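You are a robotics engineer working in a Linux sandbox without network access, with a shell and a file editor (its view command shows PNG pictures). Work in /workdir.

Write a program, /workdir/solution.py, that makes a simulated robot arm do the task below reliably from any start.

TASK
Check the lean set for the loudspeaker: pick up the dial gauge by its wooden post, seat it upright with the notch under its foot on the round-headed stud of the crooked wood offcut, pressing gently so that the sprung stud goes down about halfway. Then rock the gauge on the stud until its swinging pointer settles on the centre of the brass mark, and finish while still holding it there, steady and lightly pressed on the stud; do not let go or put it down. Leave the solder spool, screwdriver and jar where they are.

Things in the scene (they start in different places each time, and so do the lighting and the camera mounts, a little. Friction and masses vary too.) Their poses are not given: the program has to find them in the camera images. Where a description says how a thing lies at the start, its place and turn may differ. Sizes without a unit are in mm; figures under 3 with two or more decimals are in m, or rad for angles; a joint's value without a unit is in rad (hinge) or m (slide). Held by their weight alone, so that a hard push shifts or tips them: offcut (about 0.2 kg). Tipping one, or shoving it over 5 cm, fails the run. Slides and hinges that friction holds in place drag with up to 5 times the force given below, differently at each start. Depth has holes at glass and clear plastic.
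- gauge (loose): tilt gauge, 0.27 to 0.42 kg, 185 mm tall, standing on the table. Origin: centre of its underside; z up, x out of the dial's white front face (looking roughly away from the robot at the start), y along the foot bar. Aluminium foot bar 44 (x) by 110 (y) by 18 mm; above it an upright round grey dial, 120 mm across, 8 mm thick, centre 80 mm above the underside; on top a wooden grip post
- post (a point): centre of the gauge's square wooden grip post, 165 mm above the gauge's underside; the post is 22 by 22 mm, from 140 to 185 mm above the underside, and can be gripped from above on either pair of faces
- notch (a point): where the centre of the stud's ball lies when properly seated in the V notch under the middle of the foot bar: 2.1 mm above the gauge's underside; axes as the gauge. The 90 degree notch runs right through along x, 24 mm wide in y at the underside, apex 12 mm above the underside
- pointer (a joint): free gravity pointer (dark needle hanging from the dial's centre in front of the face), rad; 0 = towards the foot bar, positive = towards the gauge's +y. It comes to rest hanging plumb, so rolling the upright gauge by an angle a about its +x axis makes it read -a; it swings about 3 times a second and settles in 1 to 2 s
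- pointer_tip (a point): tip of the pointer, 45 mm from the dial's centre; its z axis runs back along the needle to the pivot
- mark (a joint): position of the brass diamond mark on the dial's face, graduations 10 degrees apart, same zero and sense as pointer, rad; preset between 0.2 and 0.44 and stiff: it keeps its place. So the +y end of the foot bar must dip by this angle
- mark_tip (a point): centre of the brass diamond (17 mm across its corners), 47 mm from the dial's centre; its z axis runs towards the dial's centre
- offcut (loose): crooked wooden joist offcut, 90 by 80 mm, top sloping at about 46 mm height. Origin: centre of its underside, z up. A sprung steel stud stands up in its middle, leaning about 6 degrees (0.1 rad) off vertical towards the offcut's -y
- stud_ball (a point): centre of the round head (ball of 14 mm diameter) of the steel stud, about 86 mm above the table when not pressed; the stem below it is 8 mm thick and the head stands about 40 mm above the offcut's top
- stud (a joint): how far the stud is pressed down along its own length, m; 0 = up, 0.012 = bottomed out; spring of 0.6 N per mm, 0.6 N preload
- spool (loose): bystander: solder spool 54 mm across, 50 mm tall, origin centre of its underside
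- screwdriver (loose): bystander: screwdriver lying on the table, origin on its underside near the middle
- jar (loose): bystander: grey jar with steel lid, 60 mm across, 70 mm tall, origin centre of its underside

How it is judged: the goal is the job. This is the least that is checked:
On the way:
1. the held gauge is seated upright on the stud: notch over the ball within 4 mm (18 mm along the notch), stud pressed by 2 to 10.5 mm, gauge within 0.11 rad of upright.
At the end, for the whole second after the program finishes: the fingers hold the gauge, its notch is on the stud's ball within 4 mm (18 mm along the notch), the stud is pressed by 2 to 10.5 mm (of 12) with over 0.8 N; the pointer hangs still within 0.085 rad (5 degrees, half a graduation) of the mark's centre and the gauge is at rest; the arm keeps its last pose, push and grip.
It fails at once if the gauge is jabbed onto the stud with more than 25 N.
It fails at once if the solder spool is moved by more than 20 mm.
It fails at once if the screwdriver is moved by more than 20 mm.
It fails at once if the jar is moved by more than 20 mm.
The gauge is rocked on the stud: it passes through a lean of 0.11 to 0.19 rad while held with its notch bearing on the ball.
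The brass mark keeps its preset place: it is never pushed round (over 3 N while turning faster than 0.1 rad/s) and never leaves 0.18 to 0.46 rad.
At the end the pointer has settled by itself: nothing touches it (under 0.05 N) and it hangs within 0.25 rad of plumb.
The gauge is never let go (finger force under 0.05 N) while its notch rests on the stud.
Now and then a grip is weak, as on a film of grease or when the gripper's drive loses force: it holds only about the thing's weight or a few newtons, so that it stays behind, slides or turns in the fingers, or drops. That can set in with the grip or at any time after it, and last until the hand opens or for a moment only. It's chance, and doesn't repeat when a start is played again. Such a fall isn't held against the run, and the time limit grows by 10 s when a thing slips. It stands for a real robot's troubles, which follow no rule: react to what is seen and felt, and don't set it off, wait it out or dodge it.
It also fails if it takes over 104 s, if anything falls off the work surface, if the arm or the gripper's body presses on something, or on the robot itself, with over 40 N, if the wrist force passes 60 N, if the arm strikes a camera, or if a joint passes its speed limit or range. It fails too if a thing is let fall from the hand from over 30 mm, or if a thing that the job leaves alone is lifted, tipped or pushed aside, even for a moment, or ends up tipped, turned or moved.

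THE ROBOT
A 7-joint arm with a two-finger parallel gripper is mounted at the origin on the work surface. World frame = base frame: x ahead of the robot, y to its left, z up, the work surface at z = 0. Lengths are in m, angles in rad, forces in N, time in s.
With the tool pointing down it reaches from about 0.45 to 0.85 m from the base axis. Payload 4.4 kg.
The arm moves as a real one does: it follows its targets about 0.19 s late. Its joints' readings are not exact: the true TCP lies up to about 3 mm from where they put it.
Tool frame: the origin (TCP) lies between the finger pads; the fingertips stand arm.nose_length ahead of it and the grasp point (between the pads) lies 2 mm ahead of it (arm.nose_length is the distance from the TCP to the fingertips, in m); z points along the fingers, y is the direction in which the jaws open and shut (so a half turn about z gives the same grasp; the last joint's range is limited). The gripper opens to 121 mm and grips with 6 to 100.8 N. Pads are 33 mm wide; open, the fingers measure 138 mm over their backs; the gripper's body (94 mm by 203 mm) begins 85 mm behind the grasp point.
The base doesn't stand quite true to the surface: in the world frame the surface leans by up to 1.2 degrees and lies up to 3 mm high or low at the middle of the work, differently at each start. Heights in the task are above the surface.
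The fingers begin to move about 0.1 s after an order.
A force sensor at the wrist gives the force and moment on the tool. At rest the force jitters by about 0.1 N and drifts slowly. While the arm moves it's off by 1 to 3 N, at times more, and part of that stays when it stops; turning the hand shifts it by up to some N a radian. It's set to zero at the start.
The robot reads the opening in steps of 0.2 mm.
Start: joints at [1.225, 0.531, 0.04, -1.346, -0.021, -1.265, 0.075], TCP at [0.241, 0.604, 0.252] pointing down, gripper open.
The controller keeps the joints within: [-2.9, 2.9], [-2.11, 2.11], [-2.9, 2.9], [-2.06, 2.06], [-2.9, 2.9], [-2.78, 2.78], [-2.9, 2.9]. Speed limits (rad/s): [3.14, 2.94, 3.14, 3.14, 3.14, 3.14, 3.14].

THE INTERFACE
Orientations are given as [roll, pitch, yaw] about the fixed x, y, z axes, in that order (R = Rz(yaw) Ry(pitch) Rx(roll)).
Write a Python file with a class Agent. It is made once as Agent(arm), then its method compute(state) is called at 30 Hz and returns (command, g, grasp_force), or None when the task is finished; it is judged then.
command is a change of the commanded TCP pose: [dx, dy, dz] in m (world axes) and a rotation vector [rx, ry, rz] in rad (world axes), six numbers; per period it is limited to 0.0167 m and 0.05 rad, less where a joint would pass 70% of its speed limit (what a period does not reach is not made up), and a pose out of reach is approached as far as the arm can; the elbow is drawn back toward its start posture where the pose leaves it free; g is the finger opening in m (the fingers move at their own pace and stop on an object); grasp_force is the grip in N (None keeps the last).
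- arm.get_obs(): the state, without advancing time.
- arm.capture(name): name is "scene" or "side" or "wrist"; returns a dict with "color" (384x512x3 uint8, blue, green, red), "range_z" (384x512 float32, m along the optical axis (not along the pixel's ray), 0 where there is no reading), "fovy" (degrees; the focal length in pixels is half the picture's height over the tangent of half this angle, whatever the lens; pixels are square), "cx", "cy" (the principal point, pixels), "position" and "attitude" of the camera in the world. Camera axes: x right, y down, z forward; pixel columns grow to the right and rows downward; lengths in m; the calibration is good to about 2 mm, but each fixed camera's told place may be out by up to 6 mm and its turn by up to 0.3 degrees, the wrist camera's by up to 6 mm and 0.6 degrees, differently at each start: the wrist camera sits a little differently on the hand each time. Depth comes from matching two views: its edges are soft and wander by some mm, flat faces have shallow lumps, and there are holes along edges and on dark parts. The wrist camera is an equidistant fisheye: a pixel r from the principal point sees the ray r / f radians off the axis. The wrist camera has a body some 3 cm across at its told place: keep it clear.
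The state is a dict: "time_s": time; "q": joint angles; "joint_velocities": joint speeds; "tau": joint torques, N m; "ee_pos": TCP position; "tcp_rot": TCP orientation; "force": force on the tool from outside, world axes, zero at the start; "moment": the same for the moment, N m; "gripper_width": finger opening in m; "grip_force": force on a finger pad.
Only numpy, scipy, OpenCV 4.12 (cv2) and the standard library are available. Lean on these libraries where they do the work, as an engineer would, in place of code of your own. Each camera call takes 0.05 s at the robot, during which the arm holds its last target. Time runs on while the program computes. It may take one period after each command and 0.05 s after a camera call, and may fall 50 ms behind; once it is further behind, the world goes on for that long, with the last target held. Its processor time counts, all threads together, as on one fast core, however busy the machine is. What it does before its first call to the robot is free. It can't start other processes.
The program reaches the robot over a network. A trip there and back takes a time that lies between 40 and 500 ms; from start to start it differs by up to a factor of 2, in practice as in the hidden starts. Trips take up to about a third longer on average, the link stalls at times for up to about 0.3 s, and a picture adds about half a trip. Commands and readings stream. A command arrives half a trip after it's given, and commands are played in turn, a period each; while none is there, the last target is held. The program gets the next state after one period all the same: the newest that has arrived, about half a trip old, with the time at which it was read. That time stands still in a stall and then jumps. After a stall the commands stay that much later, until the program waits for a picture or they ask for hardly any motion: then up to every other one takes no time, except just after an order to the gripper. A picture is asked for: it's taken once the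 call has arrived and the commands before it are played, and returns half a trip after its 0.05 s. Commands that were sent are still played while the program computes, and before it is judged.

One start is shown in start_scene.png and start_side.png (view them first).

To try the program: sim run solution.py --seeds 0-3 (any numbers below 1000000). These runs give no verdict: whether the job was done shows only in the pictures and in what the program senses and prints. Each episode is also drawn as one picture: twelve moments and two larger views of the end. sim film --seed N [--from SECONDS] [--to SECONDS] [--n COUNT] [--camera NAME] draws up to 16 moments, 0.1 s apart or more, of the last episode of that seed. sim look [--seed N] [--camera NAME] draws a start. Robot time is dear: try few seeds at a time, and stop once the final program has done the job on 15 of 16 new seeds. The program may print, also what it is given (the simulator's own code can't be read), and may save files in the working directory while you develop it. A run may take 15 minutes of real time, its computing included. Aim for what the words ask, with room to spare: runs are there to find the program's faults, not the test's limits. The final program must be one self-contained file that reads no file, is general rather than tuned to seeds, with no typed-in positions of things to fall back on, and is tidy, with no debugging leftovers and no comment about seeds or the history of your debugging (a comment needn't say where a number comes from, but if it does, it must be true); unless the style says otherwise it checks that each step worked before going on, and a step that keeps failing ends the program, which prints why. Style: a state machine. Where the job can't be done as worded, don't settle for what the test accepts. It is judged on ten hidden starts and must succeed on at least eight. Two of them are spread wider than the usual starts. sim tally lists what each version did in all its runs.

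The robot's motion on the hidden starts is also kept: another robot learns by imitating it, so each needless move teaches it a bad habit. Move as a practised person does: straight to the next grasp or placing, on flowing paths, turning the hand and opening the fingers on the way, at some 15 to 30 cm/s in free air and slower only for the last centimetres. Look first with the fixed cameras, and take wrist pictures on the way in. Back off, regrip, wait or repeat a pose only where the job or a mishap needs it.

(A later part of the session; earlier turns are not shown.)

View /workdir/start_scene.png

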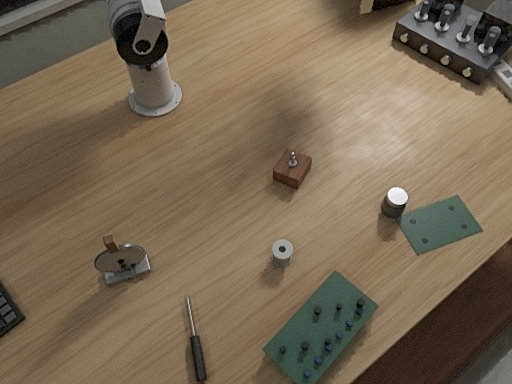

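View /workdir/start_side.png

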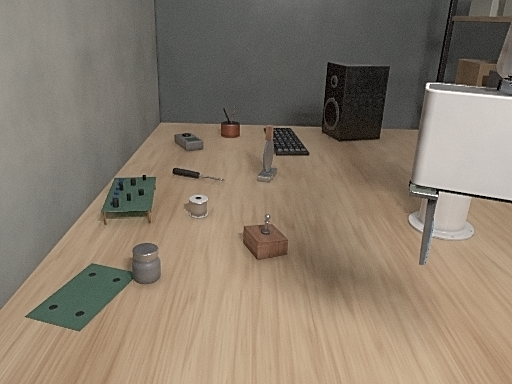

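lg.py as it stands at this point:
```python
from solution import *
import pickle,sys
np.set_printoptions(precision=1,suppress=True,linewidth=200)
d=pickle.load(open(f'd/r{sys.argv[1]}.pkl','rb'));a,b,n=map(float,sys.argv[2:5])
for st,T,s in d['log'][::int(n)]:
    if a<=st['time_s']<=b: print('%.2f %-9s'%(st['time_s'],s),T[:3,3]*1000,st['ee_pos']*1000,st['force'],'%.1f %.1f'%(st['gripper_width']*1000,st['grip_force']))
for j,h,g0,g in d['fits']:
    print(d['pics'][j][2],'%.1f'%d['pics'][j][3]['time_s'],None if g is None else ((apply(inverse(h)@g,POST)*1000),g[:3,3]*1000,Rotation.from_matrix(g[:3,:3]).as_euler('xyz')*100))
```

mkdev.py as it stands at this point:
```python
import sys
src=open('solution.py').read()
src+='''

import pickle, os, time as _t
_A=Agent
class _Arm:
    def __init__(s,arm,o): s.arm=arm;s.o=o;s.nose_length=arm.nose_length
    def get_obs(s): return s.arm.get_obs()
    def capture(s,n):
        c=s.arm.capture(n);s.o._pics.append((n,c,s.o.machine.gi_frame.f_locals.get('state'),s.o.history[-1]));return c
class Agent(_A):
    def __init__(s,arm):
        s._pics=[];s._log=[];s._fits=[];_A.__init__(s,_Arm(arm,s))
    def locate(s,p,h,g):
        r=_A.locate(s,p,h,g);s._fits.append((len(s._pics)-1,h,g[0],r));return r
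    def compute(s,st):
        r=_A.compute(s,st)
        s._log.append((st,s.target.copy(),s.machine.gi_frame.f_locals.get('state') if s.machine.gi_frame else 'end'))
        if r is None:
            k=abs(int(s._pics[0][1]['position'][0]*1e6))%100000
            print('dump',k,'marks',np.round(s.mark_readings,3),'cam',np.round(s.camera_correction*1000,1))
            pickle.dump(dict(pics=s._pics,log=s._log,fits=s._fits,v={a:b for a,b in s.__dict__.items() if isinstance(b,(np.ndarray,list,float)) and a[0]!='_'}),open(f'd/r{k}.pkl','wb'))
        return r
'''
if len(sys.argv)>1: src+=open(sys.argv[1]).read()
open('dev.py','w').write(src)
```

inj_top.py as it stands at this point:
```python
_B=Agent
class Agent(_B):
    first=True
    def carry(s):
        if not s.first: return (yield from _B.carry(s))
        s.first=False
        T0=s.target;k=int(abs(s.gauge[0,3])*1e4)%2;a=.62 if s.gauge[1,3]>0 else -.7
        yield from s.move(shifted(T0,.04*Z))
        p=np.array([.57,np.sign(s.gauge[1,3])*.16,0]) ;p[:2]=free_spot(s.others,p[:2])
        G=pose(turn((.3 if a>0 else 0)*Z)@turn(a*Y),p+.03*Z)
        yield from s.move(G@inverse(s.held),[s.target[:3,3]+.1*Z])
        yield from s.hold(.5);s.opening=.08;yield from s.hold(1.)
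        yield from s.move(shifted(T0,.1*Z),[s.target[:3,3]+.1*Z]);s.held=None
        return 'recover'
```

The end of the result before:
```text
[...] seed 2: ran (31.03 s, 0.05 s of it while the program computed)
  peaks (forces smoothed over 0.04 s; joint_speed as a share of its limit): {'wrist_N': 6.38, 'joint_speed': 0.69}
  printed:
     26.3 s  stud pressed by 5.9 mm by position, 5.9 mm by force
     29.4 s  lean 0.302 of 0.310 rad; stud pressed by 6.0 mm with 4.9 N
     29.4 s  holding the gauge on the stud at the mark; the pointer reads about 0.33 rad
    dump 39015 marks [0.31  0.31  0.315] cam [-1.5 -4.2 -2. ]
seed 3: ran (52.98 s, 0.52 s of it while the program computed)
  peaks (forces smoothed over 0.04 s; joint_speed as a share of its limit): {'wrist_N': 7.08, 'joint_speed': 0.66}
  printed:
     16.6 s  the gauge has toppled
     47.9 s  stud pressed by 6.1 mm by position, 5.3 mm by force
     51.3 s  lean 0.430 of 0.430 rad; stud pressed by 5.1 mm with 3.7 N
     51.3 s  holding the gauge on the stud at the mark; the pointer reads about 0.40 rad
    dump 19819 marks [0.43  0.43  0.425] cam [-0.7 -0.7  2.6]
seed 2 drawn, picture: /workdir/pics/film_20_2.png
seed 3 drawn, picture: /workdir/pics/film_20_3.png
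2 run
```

```bash
cd /workdir; python3 lg.py 19819 0 0 4; sim film --seed 3 --from 16 --to 42 --n 16 --camera side
```

View /workdir/pics/film_20_3.png

```text
0.00 approach  [241.  603.3 251.8] [240.8 603.4 251.8] [0. 0. 0.] 121.2 0.0
approach 5.2 (array([ 1.5,  7.9, 67.7]), array([ 463.9, -131. ,   -1.9]), array([  1.7,  -1.5, -17.6]))
pick_fallen 18.3 (array([-20.3,  -1. , 155.3]), array([ 536.5, -160. ,   22.6]), array([ 300.5, -148.8, -302.3]))
approach 40.1 (array([ 1.5,  2.1, 63.8]), array([ 488.7, -180.4,   -1.7]), array([ -1.2,  -0.4, 148.6]))
aim 44.8 (array([ 0. , -0.3, -0.2]), array([482.6,  89.8, 113.8]), array([-0.3, -1.8, 36.5]))
verify 50.6 (array([ 0.1, -0.6, -0.1]), array([514.4, 123.6,  77.6]), array([-43.1,  -1.1,  32.8]))
picture: /workdir/pics/part_1_3.png
```

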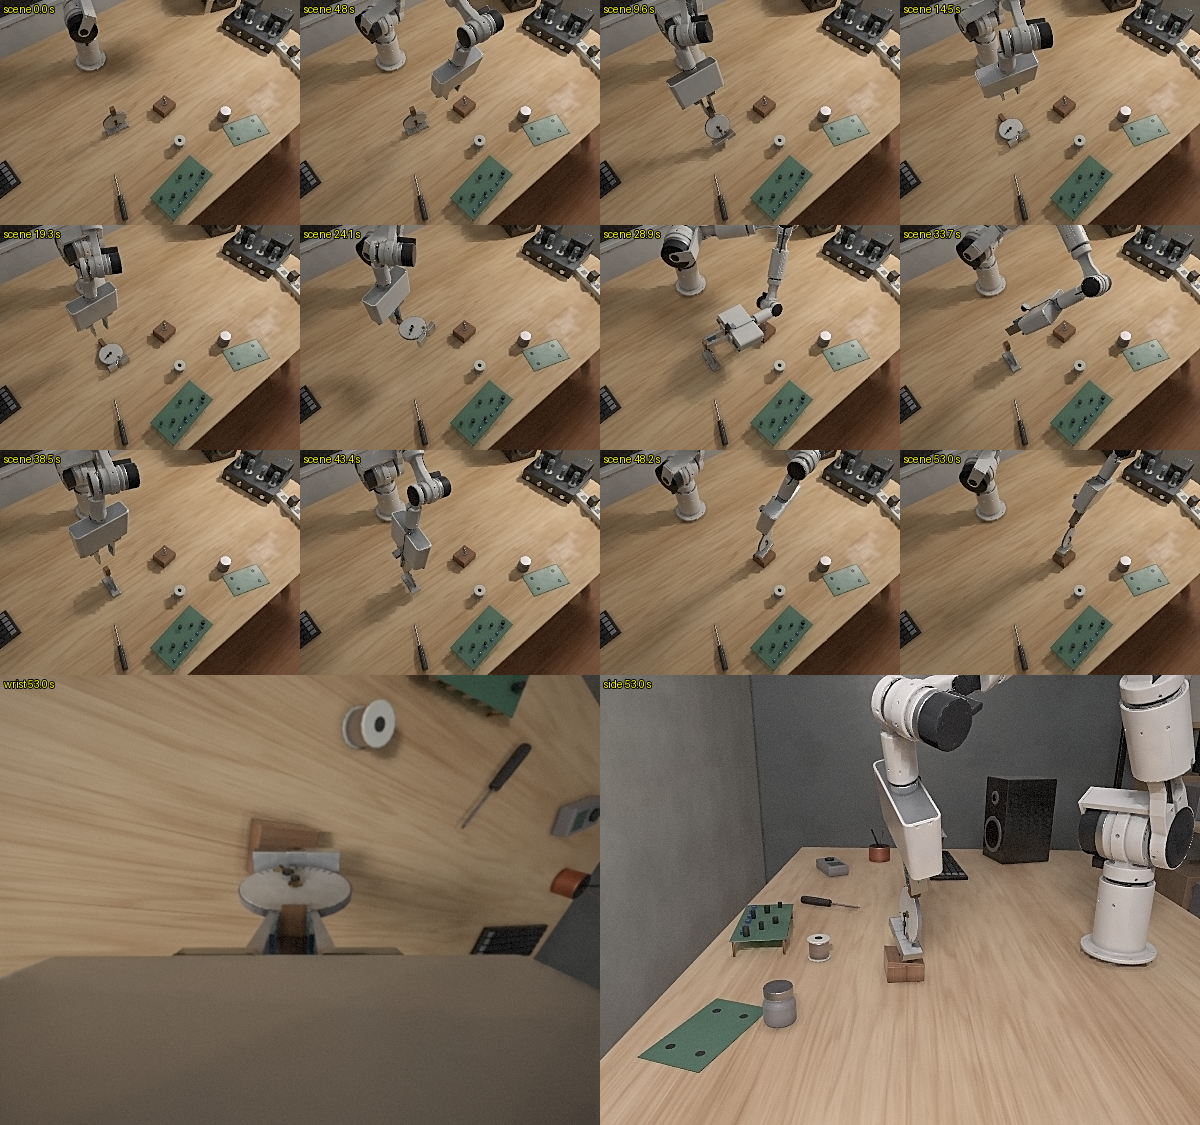

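```bash
cd /workdir; sed -i 's/a=.62 if s.gauge\[1,3\]>0 else -.7/a=.8/; s/np.array(\[.57,/np.array([.44,/; s/;p\[:2\]=free_spot(s.others,p\[:2\])//; s/turn((.3 if a>0 else 0)\*Z)/turn(-.9*np.sign(p[1])*Z)/' inj_top.py; cat inj_top.py; python3 mkdev.py inj_top.py; sim run dev.py --seeds 1-1
```

```text
_B=Agent
class Agent(_B):
    first=True
    def carry(s):
        if not s.first: return (yield from _B.carry(s))
        s.first=False
        T0=s.target;k=int(abs(s.gauge[0,3])*1e4)%2;a=.8
        yield from s.move(shifted(T0,.04*Z))
        p=np.array([.44,np.sign(s.gauge[1,3])*.16,0]) 
        G=pose(turn(-.9*np.sign(p[1])*Z)@turn(a*Y),p+.03*Z)
        yield from s.move(G@inverse(s.held),[s.target[:3,3]+.1*Z])
        yield from s.hold(.5);s.opening=.08;yield from s.hold(1.)
        yield from s.move(shifted(T0,.1*Z),[s.target[:3,3]+.1*Z]);s.held=None
        return 'recover'
seed 1: ran (53.39 s, 0.5 s of it while the program computed)
  peaks (forces smoothed over 0.04 s; joint_speed as a share of its limit): {'wrist_N': 6.27, 'joint_speed': 0.58}
  printed:
     18.7 s  the gauge has toppled
     48.6 s  stud pressed by 5.7 mm by position, 5.1 mm by force
     51.6 s  lean 0.273 of 0.270 rad; stud pressed by 4.9 mm with 4.1 N
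     51.6 s  holding the gauge on the stud at the mark; the pointer reads about 0.29 rad
    dump 44573 marks [0.27  0.275 0.255] cam [ 3.7 -3.   0.3]
seed 1 drawn, picture: /workdir/pics/film_21_1.png
1 run
```

View /workdir/pics/film_21_1.png

```bash
cd /workdir; sed -n '/^class Agent/,$p' solution.py; awk 'length>112' solution.py; python3 -m pyflakes solution.py 2>&1 | head
```

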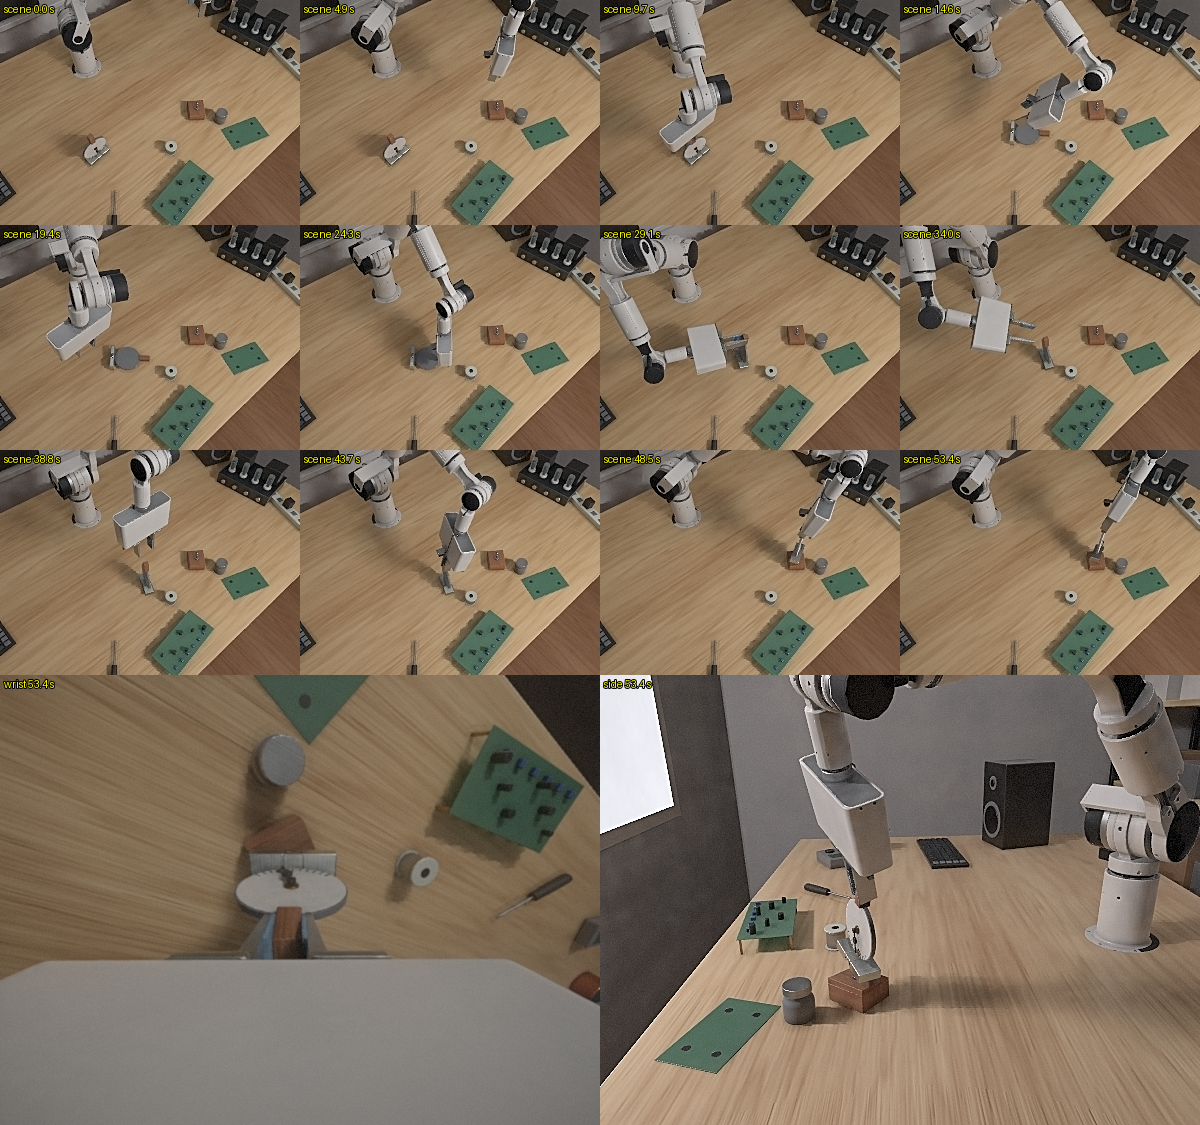

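```text
class Agent:
    def __init__(self, arm):
        self.arm = arm
        self.history = deque(maxlen=10 * RATE)   # the latest states
        self.target = None                       # commanded TCP pose
        self.opening, self.grip = OPENING, GRIP
        self.gauge = None                        # the gauge's pose while it stands
        self.held = None                         # its pose in the tool frame while held
        self.mark_readings = []
        self.lean = 0.0                          # dip of the foot bar's +y end
        self.seated = False                      # it has been seated upright on the stud
        self.machine = self.run()

    def compute(self, state):
        self.history.append(state)
        if self.target is None:
            self.target = self.hand
        command = next(self.machine, None)
        return None if command is None else (command, self.opening, self.grip)

    def run(self):
        visits = Counter()
        state = "survey"
        try:
            while state != "done":
                visits[state] += 1
                if visits[state] > MAX_VISITS:
                    raise Failure(f"'{state}' was tried {MAX_VISITS} times without success")
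                state = yield from getattr(self, state)()
        except Failure as failure:
            self.say(f"giving up: {failure}")

    def say(self, text):
        print(f"{self.history[-1]['time_s']:5.1f} s  {text}")

    # ------------------------------------------------------------ sensing

    @property
    def hand(self):
        state = self.history[-1]
        return pose_from_euler(state["tcp_rot"], state["ee_pos"])

    def recent(self, key, count):
        return np.median([state[key] for state in list(self.history)[-count:]], axis=0)

    def grip_lost(self):
        return self.history[-1]["gripper_width"] < 0.6 * POST_WIDTH

    def grip_weak(self):
        return self.grip_lost() or self.recent("grip_force", 3) < 0.4 * GRIP

    def fixed_pictures(self):
        return [Picture(self.arm.capture(name)) for name in ("scene", "side")]

    def wrist_picture(self):
        """A wrist picture and the hand's pose at the moment it was taken."""
        picture = Picture(self.arm.capture("wrist"), fisheye=True, correction=self.camera_correction)
        self.history.append(self.arm.get_obs())
        return picture, picture.told @ inverse(self.camera_mount)

    def locate(self, picture, hand, guesses):
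        """The gauge's pose in a wrist picture, from the first guess that fits, or None."""
        points = picture.points[picture.valid]
        x, y, z = apply(inverse(hand), points).T
        beside_post = abs(y) > self.history[-1]["gripper_width"] / 2 - 0.002
        own = (z < PAD_REAR_Z + 0.005) | ((z < 0.02) & (abs(x) < 0.02) & beside_post)
        points = points[~own]
        points = points[height_over(self.table, points) > 0.008]
        for guess in guesses:
            gauge, matched = fit_gauge(points, picture.eye, guess)
            if matched > 2000:
                return gauge
        return None

    def look_at_held(self):
        """Update the gauge's pose in the hand. Returns the picture and its world pose (None if gone)."""
        picture, hand = self.wrist_picture()
        expected = hand @ self.held
        gauge = self.locate(picture, hand, [shifted(expected, -drop * Z) for drop in (0, 0.015, 0.03)])
        if gauge is None or self.grip_lost():
            return picture, None
        self.held = inverse(hand) @ gauge
        return picture, gauge

    def slide(self):
        """How far the post has moved in the fingers since it was gripped."""
        return np.linalg.norm(apply(self.held, POST) - self.gripped_at)

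    def stud_force(self):
        return (self.recent("force", 7) - self.free_force) @ self.up

    def press_by_force(self):
        return (self.stud_force() - PRELOAD) / SPRING_RATE

    def wanted_lean(self):
        return np.median(self.mark_readings) if self.seated else 0.0

    def note_mark(self, picture, gauge):
        angle = read_mark(picture, gauge)
        if angle is not None:
            self.mark_readings.append(angle)

    # ------------------------------------------------------------ motion

    def step_to(self, target):
        command = np.r_[target[:3, 3] - self.target[:3, 3], turn_between(self.target, target)]
        self.target = target
        return command

    def hold(self, seconds):
        for _ in range(round(seconds * RATE)):
            yield np.zeros(6)

    def move(self, goal, via=(), speed=FAST, landing=None, turn_from=0.0, abort=None):
        """Move along a curve bent towards `via`; `landing` is the (length, speed) of a slow last stretch.

        The hand turns after the share `turn_from` of the way. Returns False if `abort` cut the move short.
        """
        start = self.target
        path = curve([start[:3, 3], *via, goal[:3, 3]])
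        rotvec = turn_between(start, goal)
        s = np.r_[0, np.cumsum(np.linalg.norm(np.diff(path, axis=0), axis=1) + 1e-7)]
        left = s[-1] - s
        limit = np.minimum(speed, np.sqrt(2 * 0.5 * np.minimum(s, left)))
        if landing:
            limit = np.minimum(limit, np.sqrt(landing[1] ** 2 + 2 * 0.3 * np.maximum(left - landing[0], 0)))
        times = np.r_[0, np.cumsum(2 * np.diff(s) / (limit[1:] + limit[:-1]))]
        turning = 1.5 * np.linalg.norm(rotvec) / TURN_RATE / (1 - turn_from)
        count = int(max(times[-1], turning) * RATE) + 2
        clock = np.arange(1, count + 1) / count
        for u, t in zip(clock, clock * times[-1]):
            if abort and abort():
                return False
            position = [np.interp(t, times, axis) for axis in path.T]
            share = ease(max(u - turn_from, 0) / (1 - turn_from))
            yield self.step_to(pose(turn(share * rotvec) @ start[:3, :3], position))
        return True

    def settle(self):
        """Wait for the arm to reach its target; if it comes to rest elsewhere, go on from there."""
        for _ in range(2 * RATE):
            if (np.linalg.norm(self.hand[:3, 3] - self.target[:3, 3]) < 0.003
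                    and np.linalg.norm(turn_between(self.hand, self.target)) < 0.01):
                return
            yield np.zeros(6)
        self.target = self.hand

    def hand_for(self, notch, lean=0.0):
        """The hand's pose that puts the held gauge's notch at `notch`, leaning by `lean`."""
        R = self.seat_rotation @ turn(-lean * X)
        return pose(R, notch - R @ NOTCH) @ inverse(self.held)

    def hover_pose(self):
        """The gauge above the ball and short of it, so that the wrist camera sees past its foot."""
        return self.hand_for(self.ball - 0.048 * self.seat_rotation[:, 0] + 0.028 * self.up)

    def grasp_pose(self):
        """Jaws on the post's side faces, the hand pitched so that its camera sees the dial's face."""
        reach = max(np.linalg.norm(self.gauge[:2, 3]), np.linalg.norm(self.ball[:2]))
        pitch = np.clip((WRIST_REACH - reach) / HAND_LENGTH, 0.05, VIEW_PITCH)
        return self.gauge @ pose(turn(pitch * Y) @ turn(np.pi * X), POST)

    def close_on_post(self, grasp):
        """Move in along the fingers and close them. Returns whether the post is firmly between them."""
        run_in = 0.6 * np.linalg.norm(self.target[:3, 3] - grasp[:3, 3])
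        yield from self.move(grasp, [grasp[:3, 3] - run_in * grasp[:3, 2]], speed=0.15, landing=(0.004, 0.04))
        yield from self.hold(0.1)
        self.opening, self.grip = 0.0, GRIP
        self.held = inverse(grasp) @ self.gauge
        self.gripped_at = apply(self.held, POST)
        for _ in range(2 * RATE):
            yield np.zeros(6)
            if not self.grip_weak() and abs(self.recent("gripper_width", 3) - POST_WIDTH) < 0.003:
                return True
        self.say("the fingers did not close firmly on the post")
        return False

    def put_down(self):
        """Lower the gauge to `self.gauge` and let go; the eased grip yields if the foot lands early."""
        self.grip = SOFT_GRIP
        yield from self.move(self.gauge @ inverse(self.held), speed=0.06)
        yield from self.hold(0.2)
        self.opening = OPENING
        yield from self.hold(0.4)

    def standing_at(self, xy, yaw):
        return pose(upright(yaw, self.up), np.r_[xy, self.table @ np.r_[xy, 1.0]])

    # ------------------------------------------------------------ states

    def survey(self):
        """Find the gauge and the offcut with the fixed cameras and calibrate the wrist camera."""
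        scene = Overview(self.fixed_pictures())
        self.gauge = scene.standing_gauge()
        self.ball = None if self.gauge is None else scene.stud_ball(self.gauge)
        if self.ball is None:
            self.say("the fixed cameras did not show both the gauge and the offcut")
            yield from self.hold(0.1)
            return "survey"
        self.table, self.up = scene.table, plane_normal(scene.table)
        self.others = scene.points[~scene.around(self.gauge[:2, 3], 0.07) & scene.between(0, 0.1)]
        picture = Picture(self.arm.capture("wrist"), fisheye=True)
        self.camera_mount = inverse(self.hand) @ picture.told
        self.camera_correction = camera_offset(picture, self.hand, self.history[-1]["gripper_width"])
        return "approach"

    def approach(self):
        """Come to just above the post; refine the gauge's pose and read the mark from there."""
        grasp = self.grasp_pose()
        view = shifted(grasp, -0.065 * grasp[:3, 2])
        start, end = self.target[:3, 3], view[:3, 3]
        clear = end[2] + min(0.03, 0.3 * np.linalg.norm((end - start)[:2]))
        yield from self.move(view, via=[np.r_[start[:2], max(start[2], clear)], np.r_[end[:2], clear]])
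        picture, hand = self.wrist_picture()
        gauge = self.locate(picture, hand, [self.gauge])
        if gauge is None or gauge[2, 2] < np.cos(0.1):
            self.say("the gauge is not standing where it was expected")
            return "recover"
        self.gauge, self.up = gauge, gauge[:3, 2]
        rise = height_over(self.table, gauge[:3, 3])
        self.table[2] += rise
        self.ball = self.ball + rise * Z
        self.note_mark(picture, gauge)
        yield from self.settle()
        return "grasp"

    def grasp(self):
        """Take the post from above."""
        return "carry" if (yield from self.close_on_post(self.grasp_pose())) else "recover"

    def carry(self):
        """Lift the gauge and bring it to just short of the stud, where the wrist camera sees both."""
        self.seat_rotation = upright(heading(self.ball) + 0.12, self.up)
        hover = self.hover_pose()
        start, end = self.target[:3, 3], hover[:3, 3]
        top = np.r_[start[:2], end[2] + 0.01]
        via = [(start + top) / 2, top, top, (top + end) / 2, end + 0.005 * Z]
        if (yield from self.move(hover, via, turn_from=0.2, abort=self.grip_weak)):
            return "aim"
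        self.say("the grip gave way while carrying")
        return "recover" if self.grip_lost() else "set_down"

    def aim(self):
        """Measure the notch and the ball in one picture, so that the camera's errors cancel."""
        picture, gauge = self.look_at_held()
        if gauge is None:
            self.say("the gauge is no longer in the fingers")
            return "recover"
        if self.grip_weak() or self.slide() > MAX_SLIDE:
            self.say(f"the grip is giving way; the post has slid by {1000 * self.slide():.0f} mm")
            return "set_down"
        self.note_mark(picture, gauge)
        found = find_ball(picture, gauge, self.ball)
        yield from self.settle()
        if found is None or not self.mark_readings:
            self.say("no clear view of the ball" if found is None else "no clear view of the mark")
            yield from self.move(shifted(self.target, 0.004 * self.up - 0.012 * self.seat_rotation[:, 0]))
            return "aim"
        self.ball, self.wood = found
        self.stud_axis = plane_normal(self.wood)
        self.pivot = self.ball - PRESS * self.stud_axis
        self.lean, self.seated = 0.0, False
        return "seat"

    def seat(self):
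        """Lower the notch onto the ball and press the stud halfway; check by the spring's force."""
        seated = self.hand_for(self.pivot)
        above = self.hand_for(self.ball + 0.022 * self.up)[:3, 3]
        start = self.target[:3, 3]
        via = [np.r_[start[:2], max(start[2], above[2])], above, above, self.hand_for(self.ball)[:3, 3]]
        self.free_force = self.recent("force", 3)
        self.history = deque([self.history[-1]], self.history.maxlen)
        landed = yield from self.move(seated, via, speed=0.1, landing=(0.014, 0.016),
                                      abort=lambda: self.grip_lost() or self.stud_force() > 10)
        yield from self.settle()
        yield from self.hold(0.4)
        if self.grip_lost():
            self.say("the gauge slipped out while being seated")
            return "recover"
        # The sensor's zero is best taken on the slow stretch just before the touch.
        free = [s["force"] for s in self.history if 0.002 < s["ee_pos"][2] - seated[2, 3] - PRESS < 0.010]
        if len(free) >= 5:
            self.free_force = np.median(free, axis=0)
        felt = self.press_by_force()
        moved = (self.ball - apply(self.hand @ self.held, NOTCH)) @ self.stud_axis
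        self.say(f"stud pressed by {1000 * moved:.1f} mm by position, {1000 * felt:.1f} mm by force")
        if not landed or abs(felt - moved) > 0.0025:
            return "verify"
        self.ball = self.ball + (felt - moved) / 2 * self.stud_axis
        self.pivot = self.ball - PRESS * self.stud_axis
        self.seated = True
        return "rock"

    def lift_off(self):
        """Take the gauge off the stud, to aim afresh."""
        self.say("the gauge is not seated as it should be; lifting it off")
        hover = self.hover_pose()
        above = self.hand_for(self.ball + 0.04 * self.up)[:3, 3]
        yield from self.move(hover, [above, above], speed=0.1)
        return "aim"

    def rock(self):
        """Roll the gauge about the ball to the wanted lean, smoothly, so that the pointer hardly swings."""
        first, last = self.lean, self.wanted_lean()
        mismatch = inverse(self.hand_for(self.pivot, first)) @ self.target
        twist = Rotation.from_matrix(mismatch[:3, :3]).as_rotvec()
        count = round((0.7 + 3.3 * abs(last - first)) * RATE)
        for i in range(1, count + 1):
            if self.grip_lost():
                self.say("the gauge slipped out while being rocked")
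                return "recover"
            u = ease(i / count)
            self.lean = first + u * (last - first)
            fading = pose(turn((1 - u) * twist), (1 - u) * mismatch[:3, 3])
            yield self.step_to(self.hand_for(self.pivot, self.lean) @ fading)
        yield from self.hold(0.5)
        return "verify"

    def verify(self):
        """Check the lean, the pointer and the stud's travel by sight, and the push by feel."""
        picture, gauge = self.look_at_held()
        if gauge is None:
            self.say("the gauge is no longer in the fingers")
            return "recover"
        yield from self.hold(0.2)
        notch = apply(gauge, NOTCH)
        wood = picture.points[offcut_top(picture, gauge, self.ball)]
        wood_rise = np.median(height_over(self.wood, wood)) if len(wood) > 50 else 0.0
        press = (self.ball - notch) @ self.stud_axis + wood_rise
        along, aside, _ = (self.ball - notch) @ self.seat_rotation
        force = self.stud_force()
        self.lean, wanted = -np.arcsin(gauge[:3, 1] @ self.up), self.wanted_lean()
        self.say(f"lean {self.lean:.3f} of {wanted:.3f} rad; "
                 f"stud pressed by {1000 * press:.1f} mm with {force:.1f} N")
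        if abs(aside) > 0.008 or (force < 1.0 and press > 0.004) or (force > 10 and press < 0.009):
            return "lift_off"
        if not self.seated and 1.0 < force < 10:
            # Until the hand turns, the force measures the stud's travel about as well as the camera.
            correction = (self.press_by_force() - press) / 2
            self.ball, press = self.ball + correction * self.stud_axis, press + correction
        self.pivot = self.ball + (wood_rise - PRESS) * self.stud_axis
        if abs(self.lean - wanted) > 0.025 or abs(press - PRESS) > 0.002 or abs(along) > 0.01:
            return "rock"
        if not self.seated:
            self.seated = True
            return "rock"
        pointer = read_pointer(picture, gauge)
        if pointer is not None and abs(pointer - wanted) > 0.12:
            self.say(f"the pointer reads {pointer:.2f} rad; waiting for it to settle")
            return "verify"
        self.say("holding the gauge on the stud at the mark; the pointer "
                 + ("is not legible" if pointer is None else f"reads about {pointer:.2f} rad"))
        return "done"

    def set_down(self):
        """Stand a slipping gauge on a free patch of the table, to grip it afresh."""
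        gauge = self.target @ self.held
        self.gauge = self.standing_at(free_spot(self.others, gauge[:2, 3]), heading(gauge[:3, 0]))
        # Stop short by as much as the post can still slide, so that the foot cannot strike the table.
        gap = np.clip(height_over(self.table, gauge[:3, 3]), 0, max(0.032 - self.slide(), 0.003))
        low = shifted(self.gauge, gap * Z) @ inverse(self.held)
        yield from self.move(low, [np.r_[low[:2, 3], self.target[2, 3]]], abort=self.grip_lost)
        yield from self.hold(0.3)
        gauge = None if self.grip_lost() else self.look_at_held()[1]
        if gauge is None:
            self.say("the gauge is no longer in the fingers")
            return "recover"
        if not self.grip_weak() and self.slide() < MAX_SLIDE / 2:
            self.say("the grip is firm again")
            return "carry"
        self.gauge = self.standing_at(gauge[:2, 3], heading(gauge[:3, 0]))
        yield from self.put_down()
        return "grasp"

    def recover(self):
        """Open the hand, draw it clear and find the gauge again."""
        self.opening = OPENING
        yield from self.hold(0.3)
        yield from self.move(pose(self.target[:3, :3], np.r_[self.target[:2, 3], 0.29]))
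        yield from self.settle()
        scene = Overview([*self.fixed_pictures(), self.wrist_picture()[0]])
        last_known = self.gauge if self.held is None else self.target @ self.held
        standing = scene.standing_gauge(facing=heading(last_known[:3, 0]))
        gauge = standing if standing is not None else scene.fallen_gauge(self.others)
        if gauge is None:
            raise Failure("the gauge cannot be found")
        self.gauge, self.held = gauge, None
        ball = scene.stud_ball(gauge)
        if ball is not None and np.linalg.norm(ball[:2] - self.ball[:2]) < 0.06:
            self.ball = np.r_[ball[:2], self.ball[2]]
        return "approach" if standing is not None else "pick_fallen"

    def fallen_grasp(self):
        """The hand upright over the lying post, the fingertips just clear of the table."""
        jaw = min(self.gauge[:3, 0], self.gauge[:3, 1], key=lambda axis: abs(axis[2]))
        post = apply(self.gauge, POST + 0.002 * Z)
        fingers = unit(jaw * jaw[2] - Z)
        jaw = jaw if np.cross(jaw, fingers) @ post > 0 else -jaw
        lift = max(self.arm.nose_length + 0.005 - height_over(self.table, post), 0)
        return pose(np.column_stack([np.cross(jaw, fingers), jaw, fingers]), post + lift * Z)

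    def pick_fallen(self):
        """Look at the toppled gauge from above and take it by its post."""
        self.say("the gauge has toppled")
        rotation = self.fallen_grasp()[:3, :3]
        view = pose(rotation, apply(self.gauge, 0.1 * Z) - 0.06 * rotation[:, 0] + 0.14 * Z)
        yield from self.move(view)
        picture, hand = self.wrist_picture()
        gauge = self.locate(picture, hand, [self.gauge])
        if gauge is None:
            return "recover"
        face_up = apply(inverse(gauge), picture.eye)[0] > 0
        self.gauge = gauge if face_up == shows_face(picture, gauge) else gauge @ pose(turn(np.pi * Z), 0)
        yield from self.settle()
        grasp = self.fallen_grasp()
        yield from self.move(shifted(grasp, 0.06 * Z), [grasp[:3, 3] + 0.12 * Z])
        return "stand_up" if (yield from self.close_on_post(grasp)) else "recover"

    def stand_up(self):
        """Lift the lying gauge, swing it upright with the hand lying to one side, and stand it down."""
        top = self.gauge[:3, 2]
        here = self.target[:3, 3]
        side = heading(here) - np.sign(np.cross(here, top)[2]) * np.radians(110)
        hand_side = np.array([np.cos(side), np.sin(side), 0.0])
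        xy = free_spot(self.others, here[:2], hand_side[:2])
        # Swinging the gauge upright lays the hand over to the side opposite to where its top pointed.
        swivel = turn((side + np.pi - heading(top)) * Z)
        above = np.r_[xy, 0.27]
        lifted = pose(swivel @ self.target[:3, :3], above)
        swing = Rotation.align_vectors([self.up], [swivel @ top])[0].as_matrix()
        self.gauge = self.standing_at(xy, heading(swing @ swivel @ self.gauge[:3, 0]))
        low = shifted(self.gauge, 0.012 * Z) @ inverse(self.held)
        raised = np.r_[here[:2], above[2]]
        if ((yield from self.move(lifted, [raised, raised], turn_from=0.35, abort=self.grip_lost))
                and (yield from self.move(low, [above, above], abort=self.grip_lost))):
            yield from self.settle()
            yield from self.put_down()
        self.opening, self.held = OPENING, None
        back = self.target[:3, 3] - 0.07 * self.target[:3, 2]
        home = pose(upright(heading(xy), Z) @ turn(np.pi * X), np.r_[xy, 0.29])
        yield from self.move(home, [back, back, np.r_[back[:2], 0.29]], turn_from=0.3)
        return "recover"
```

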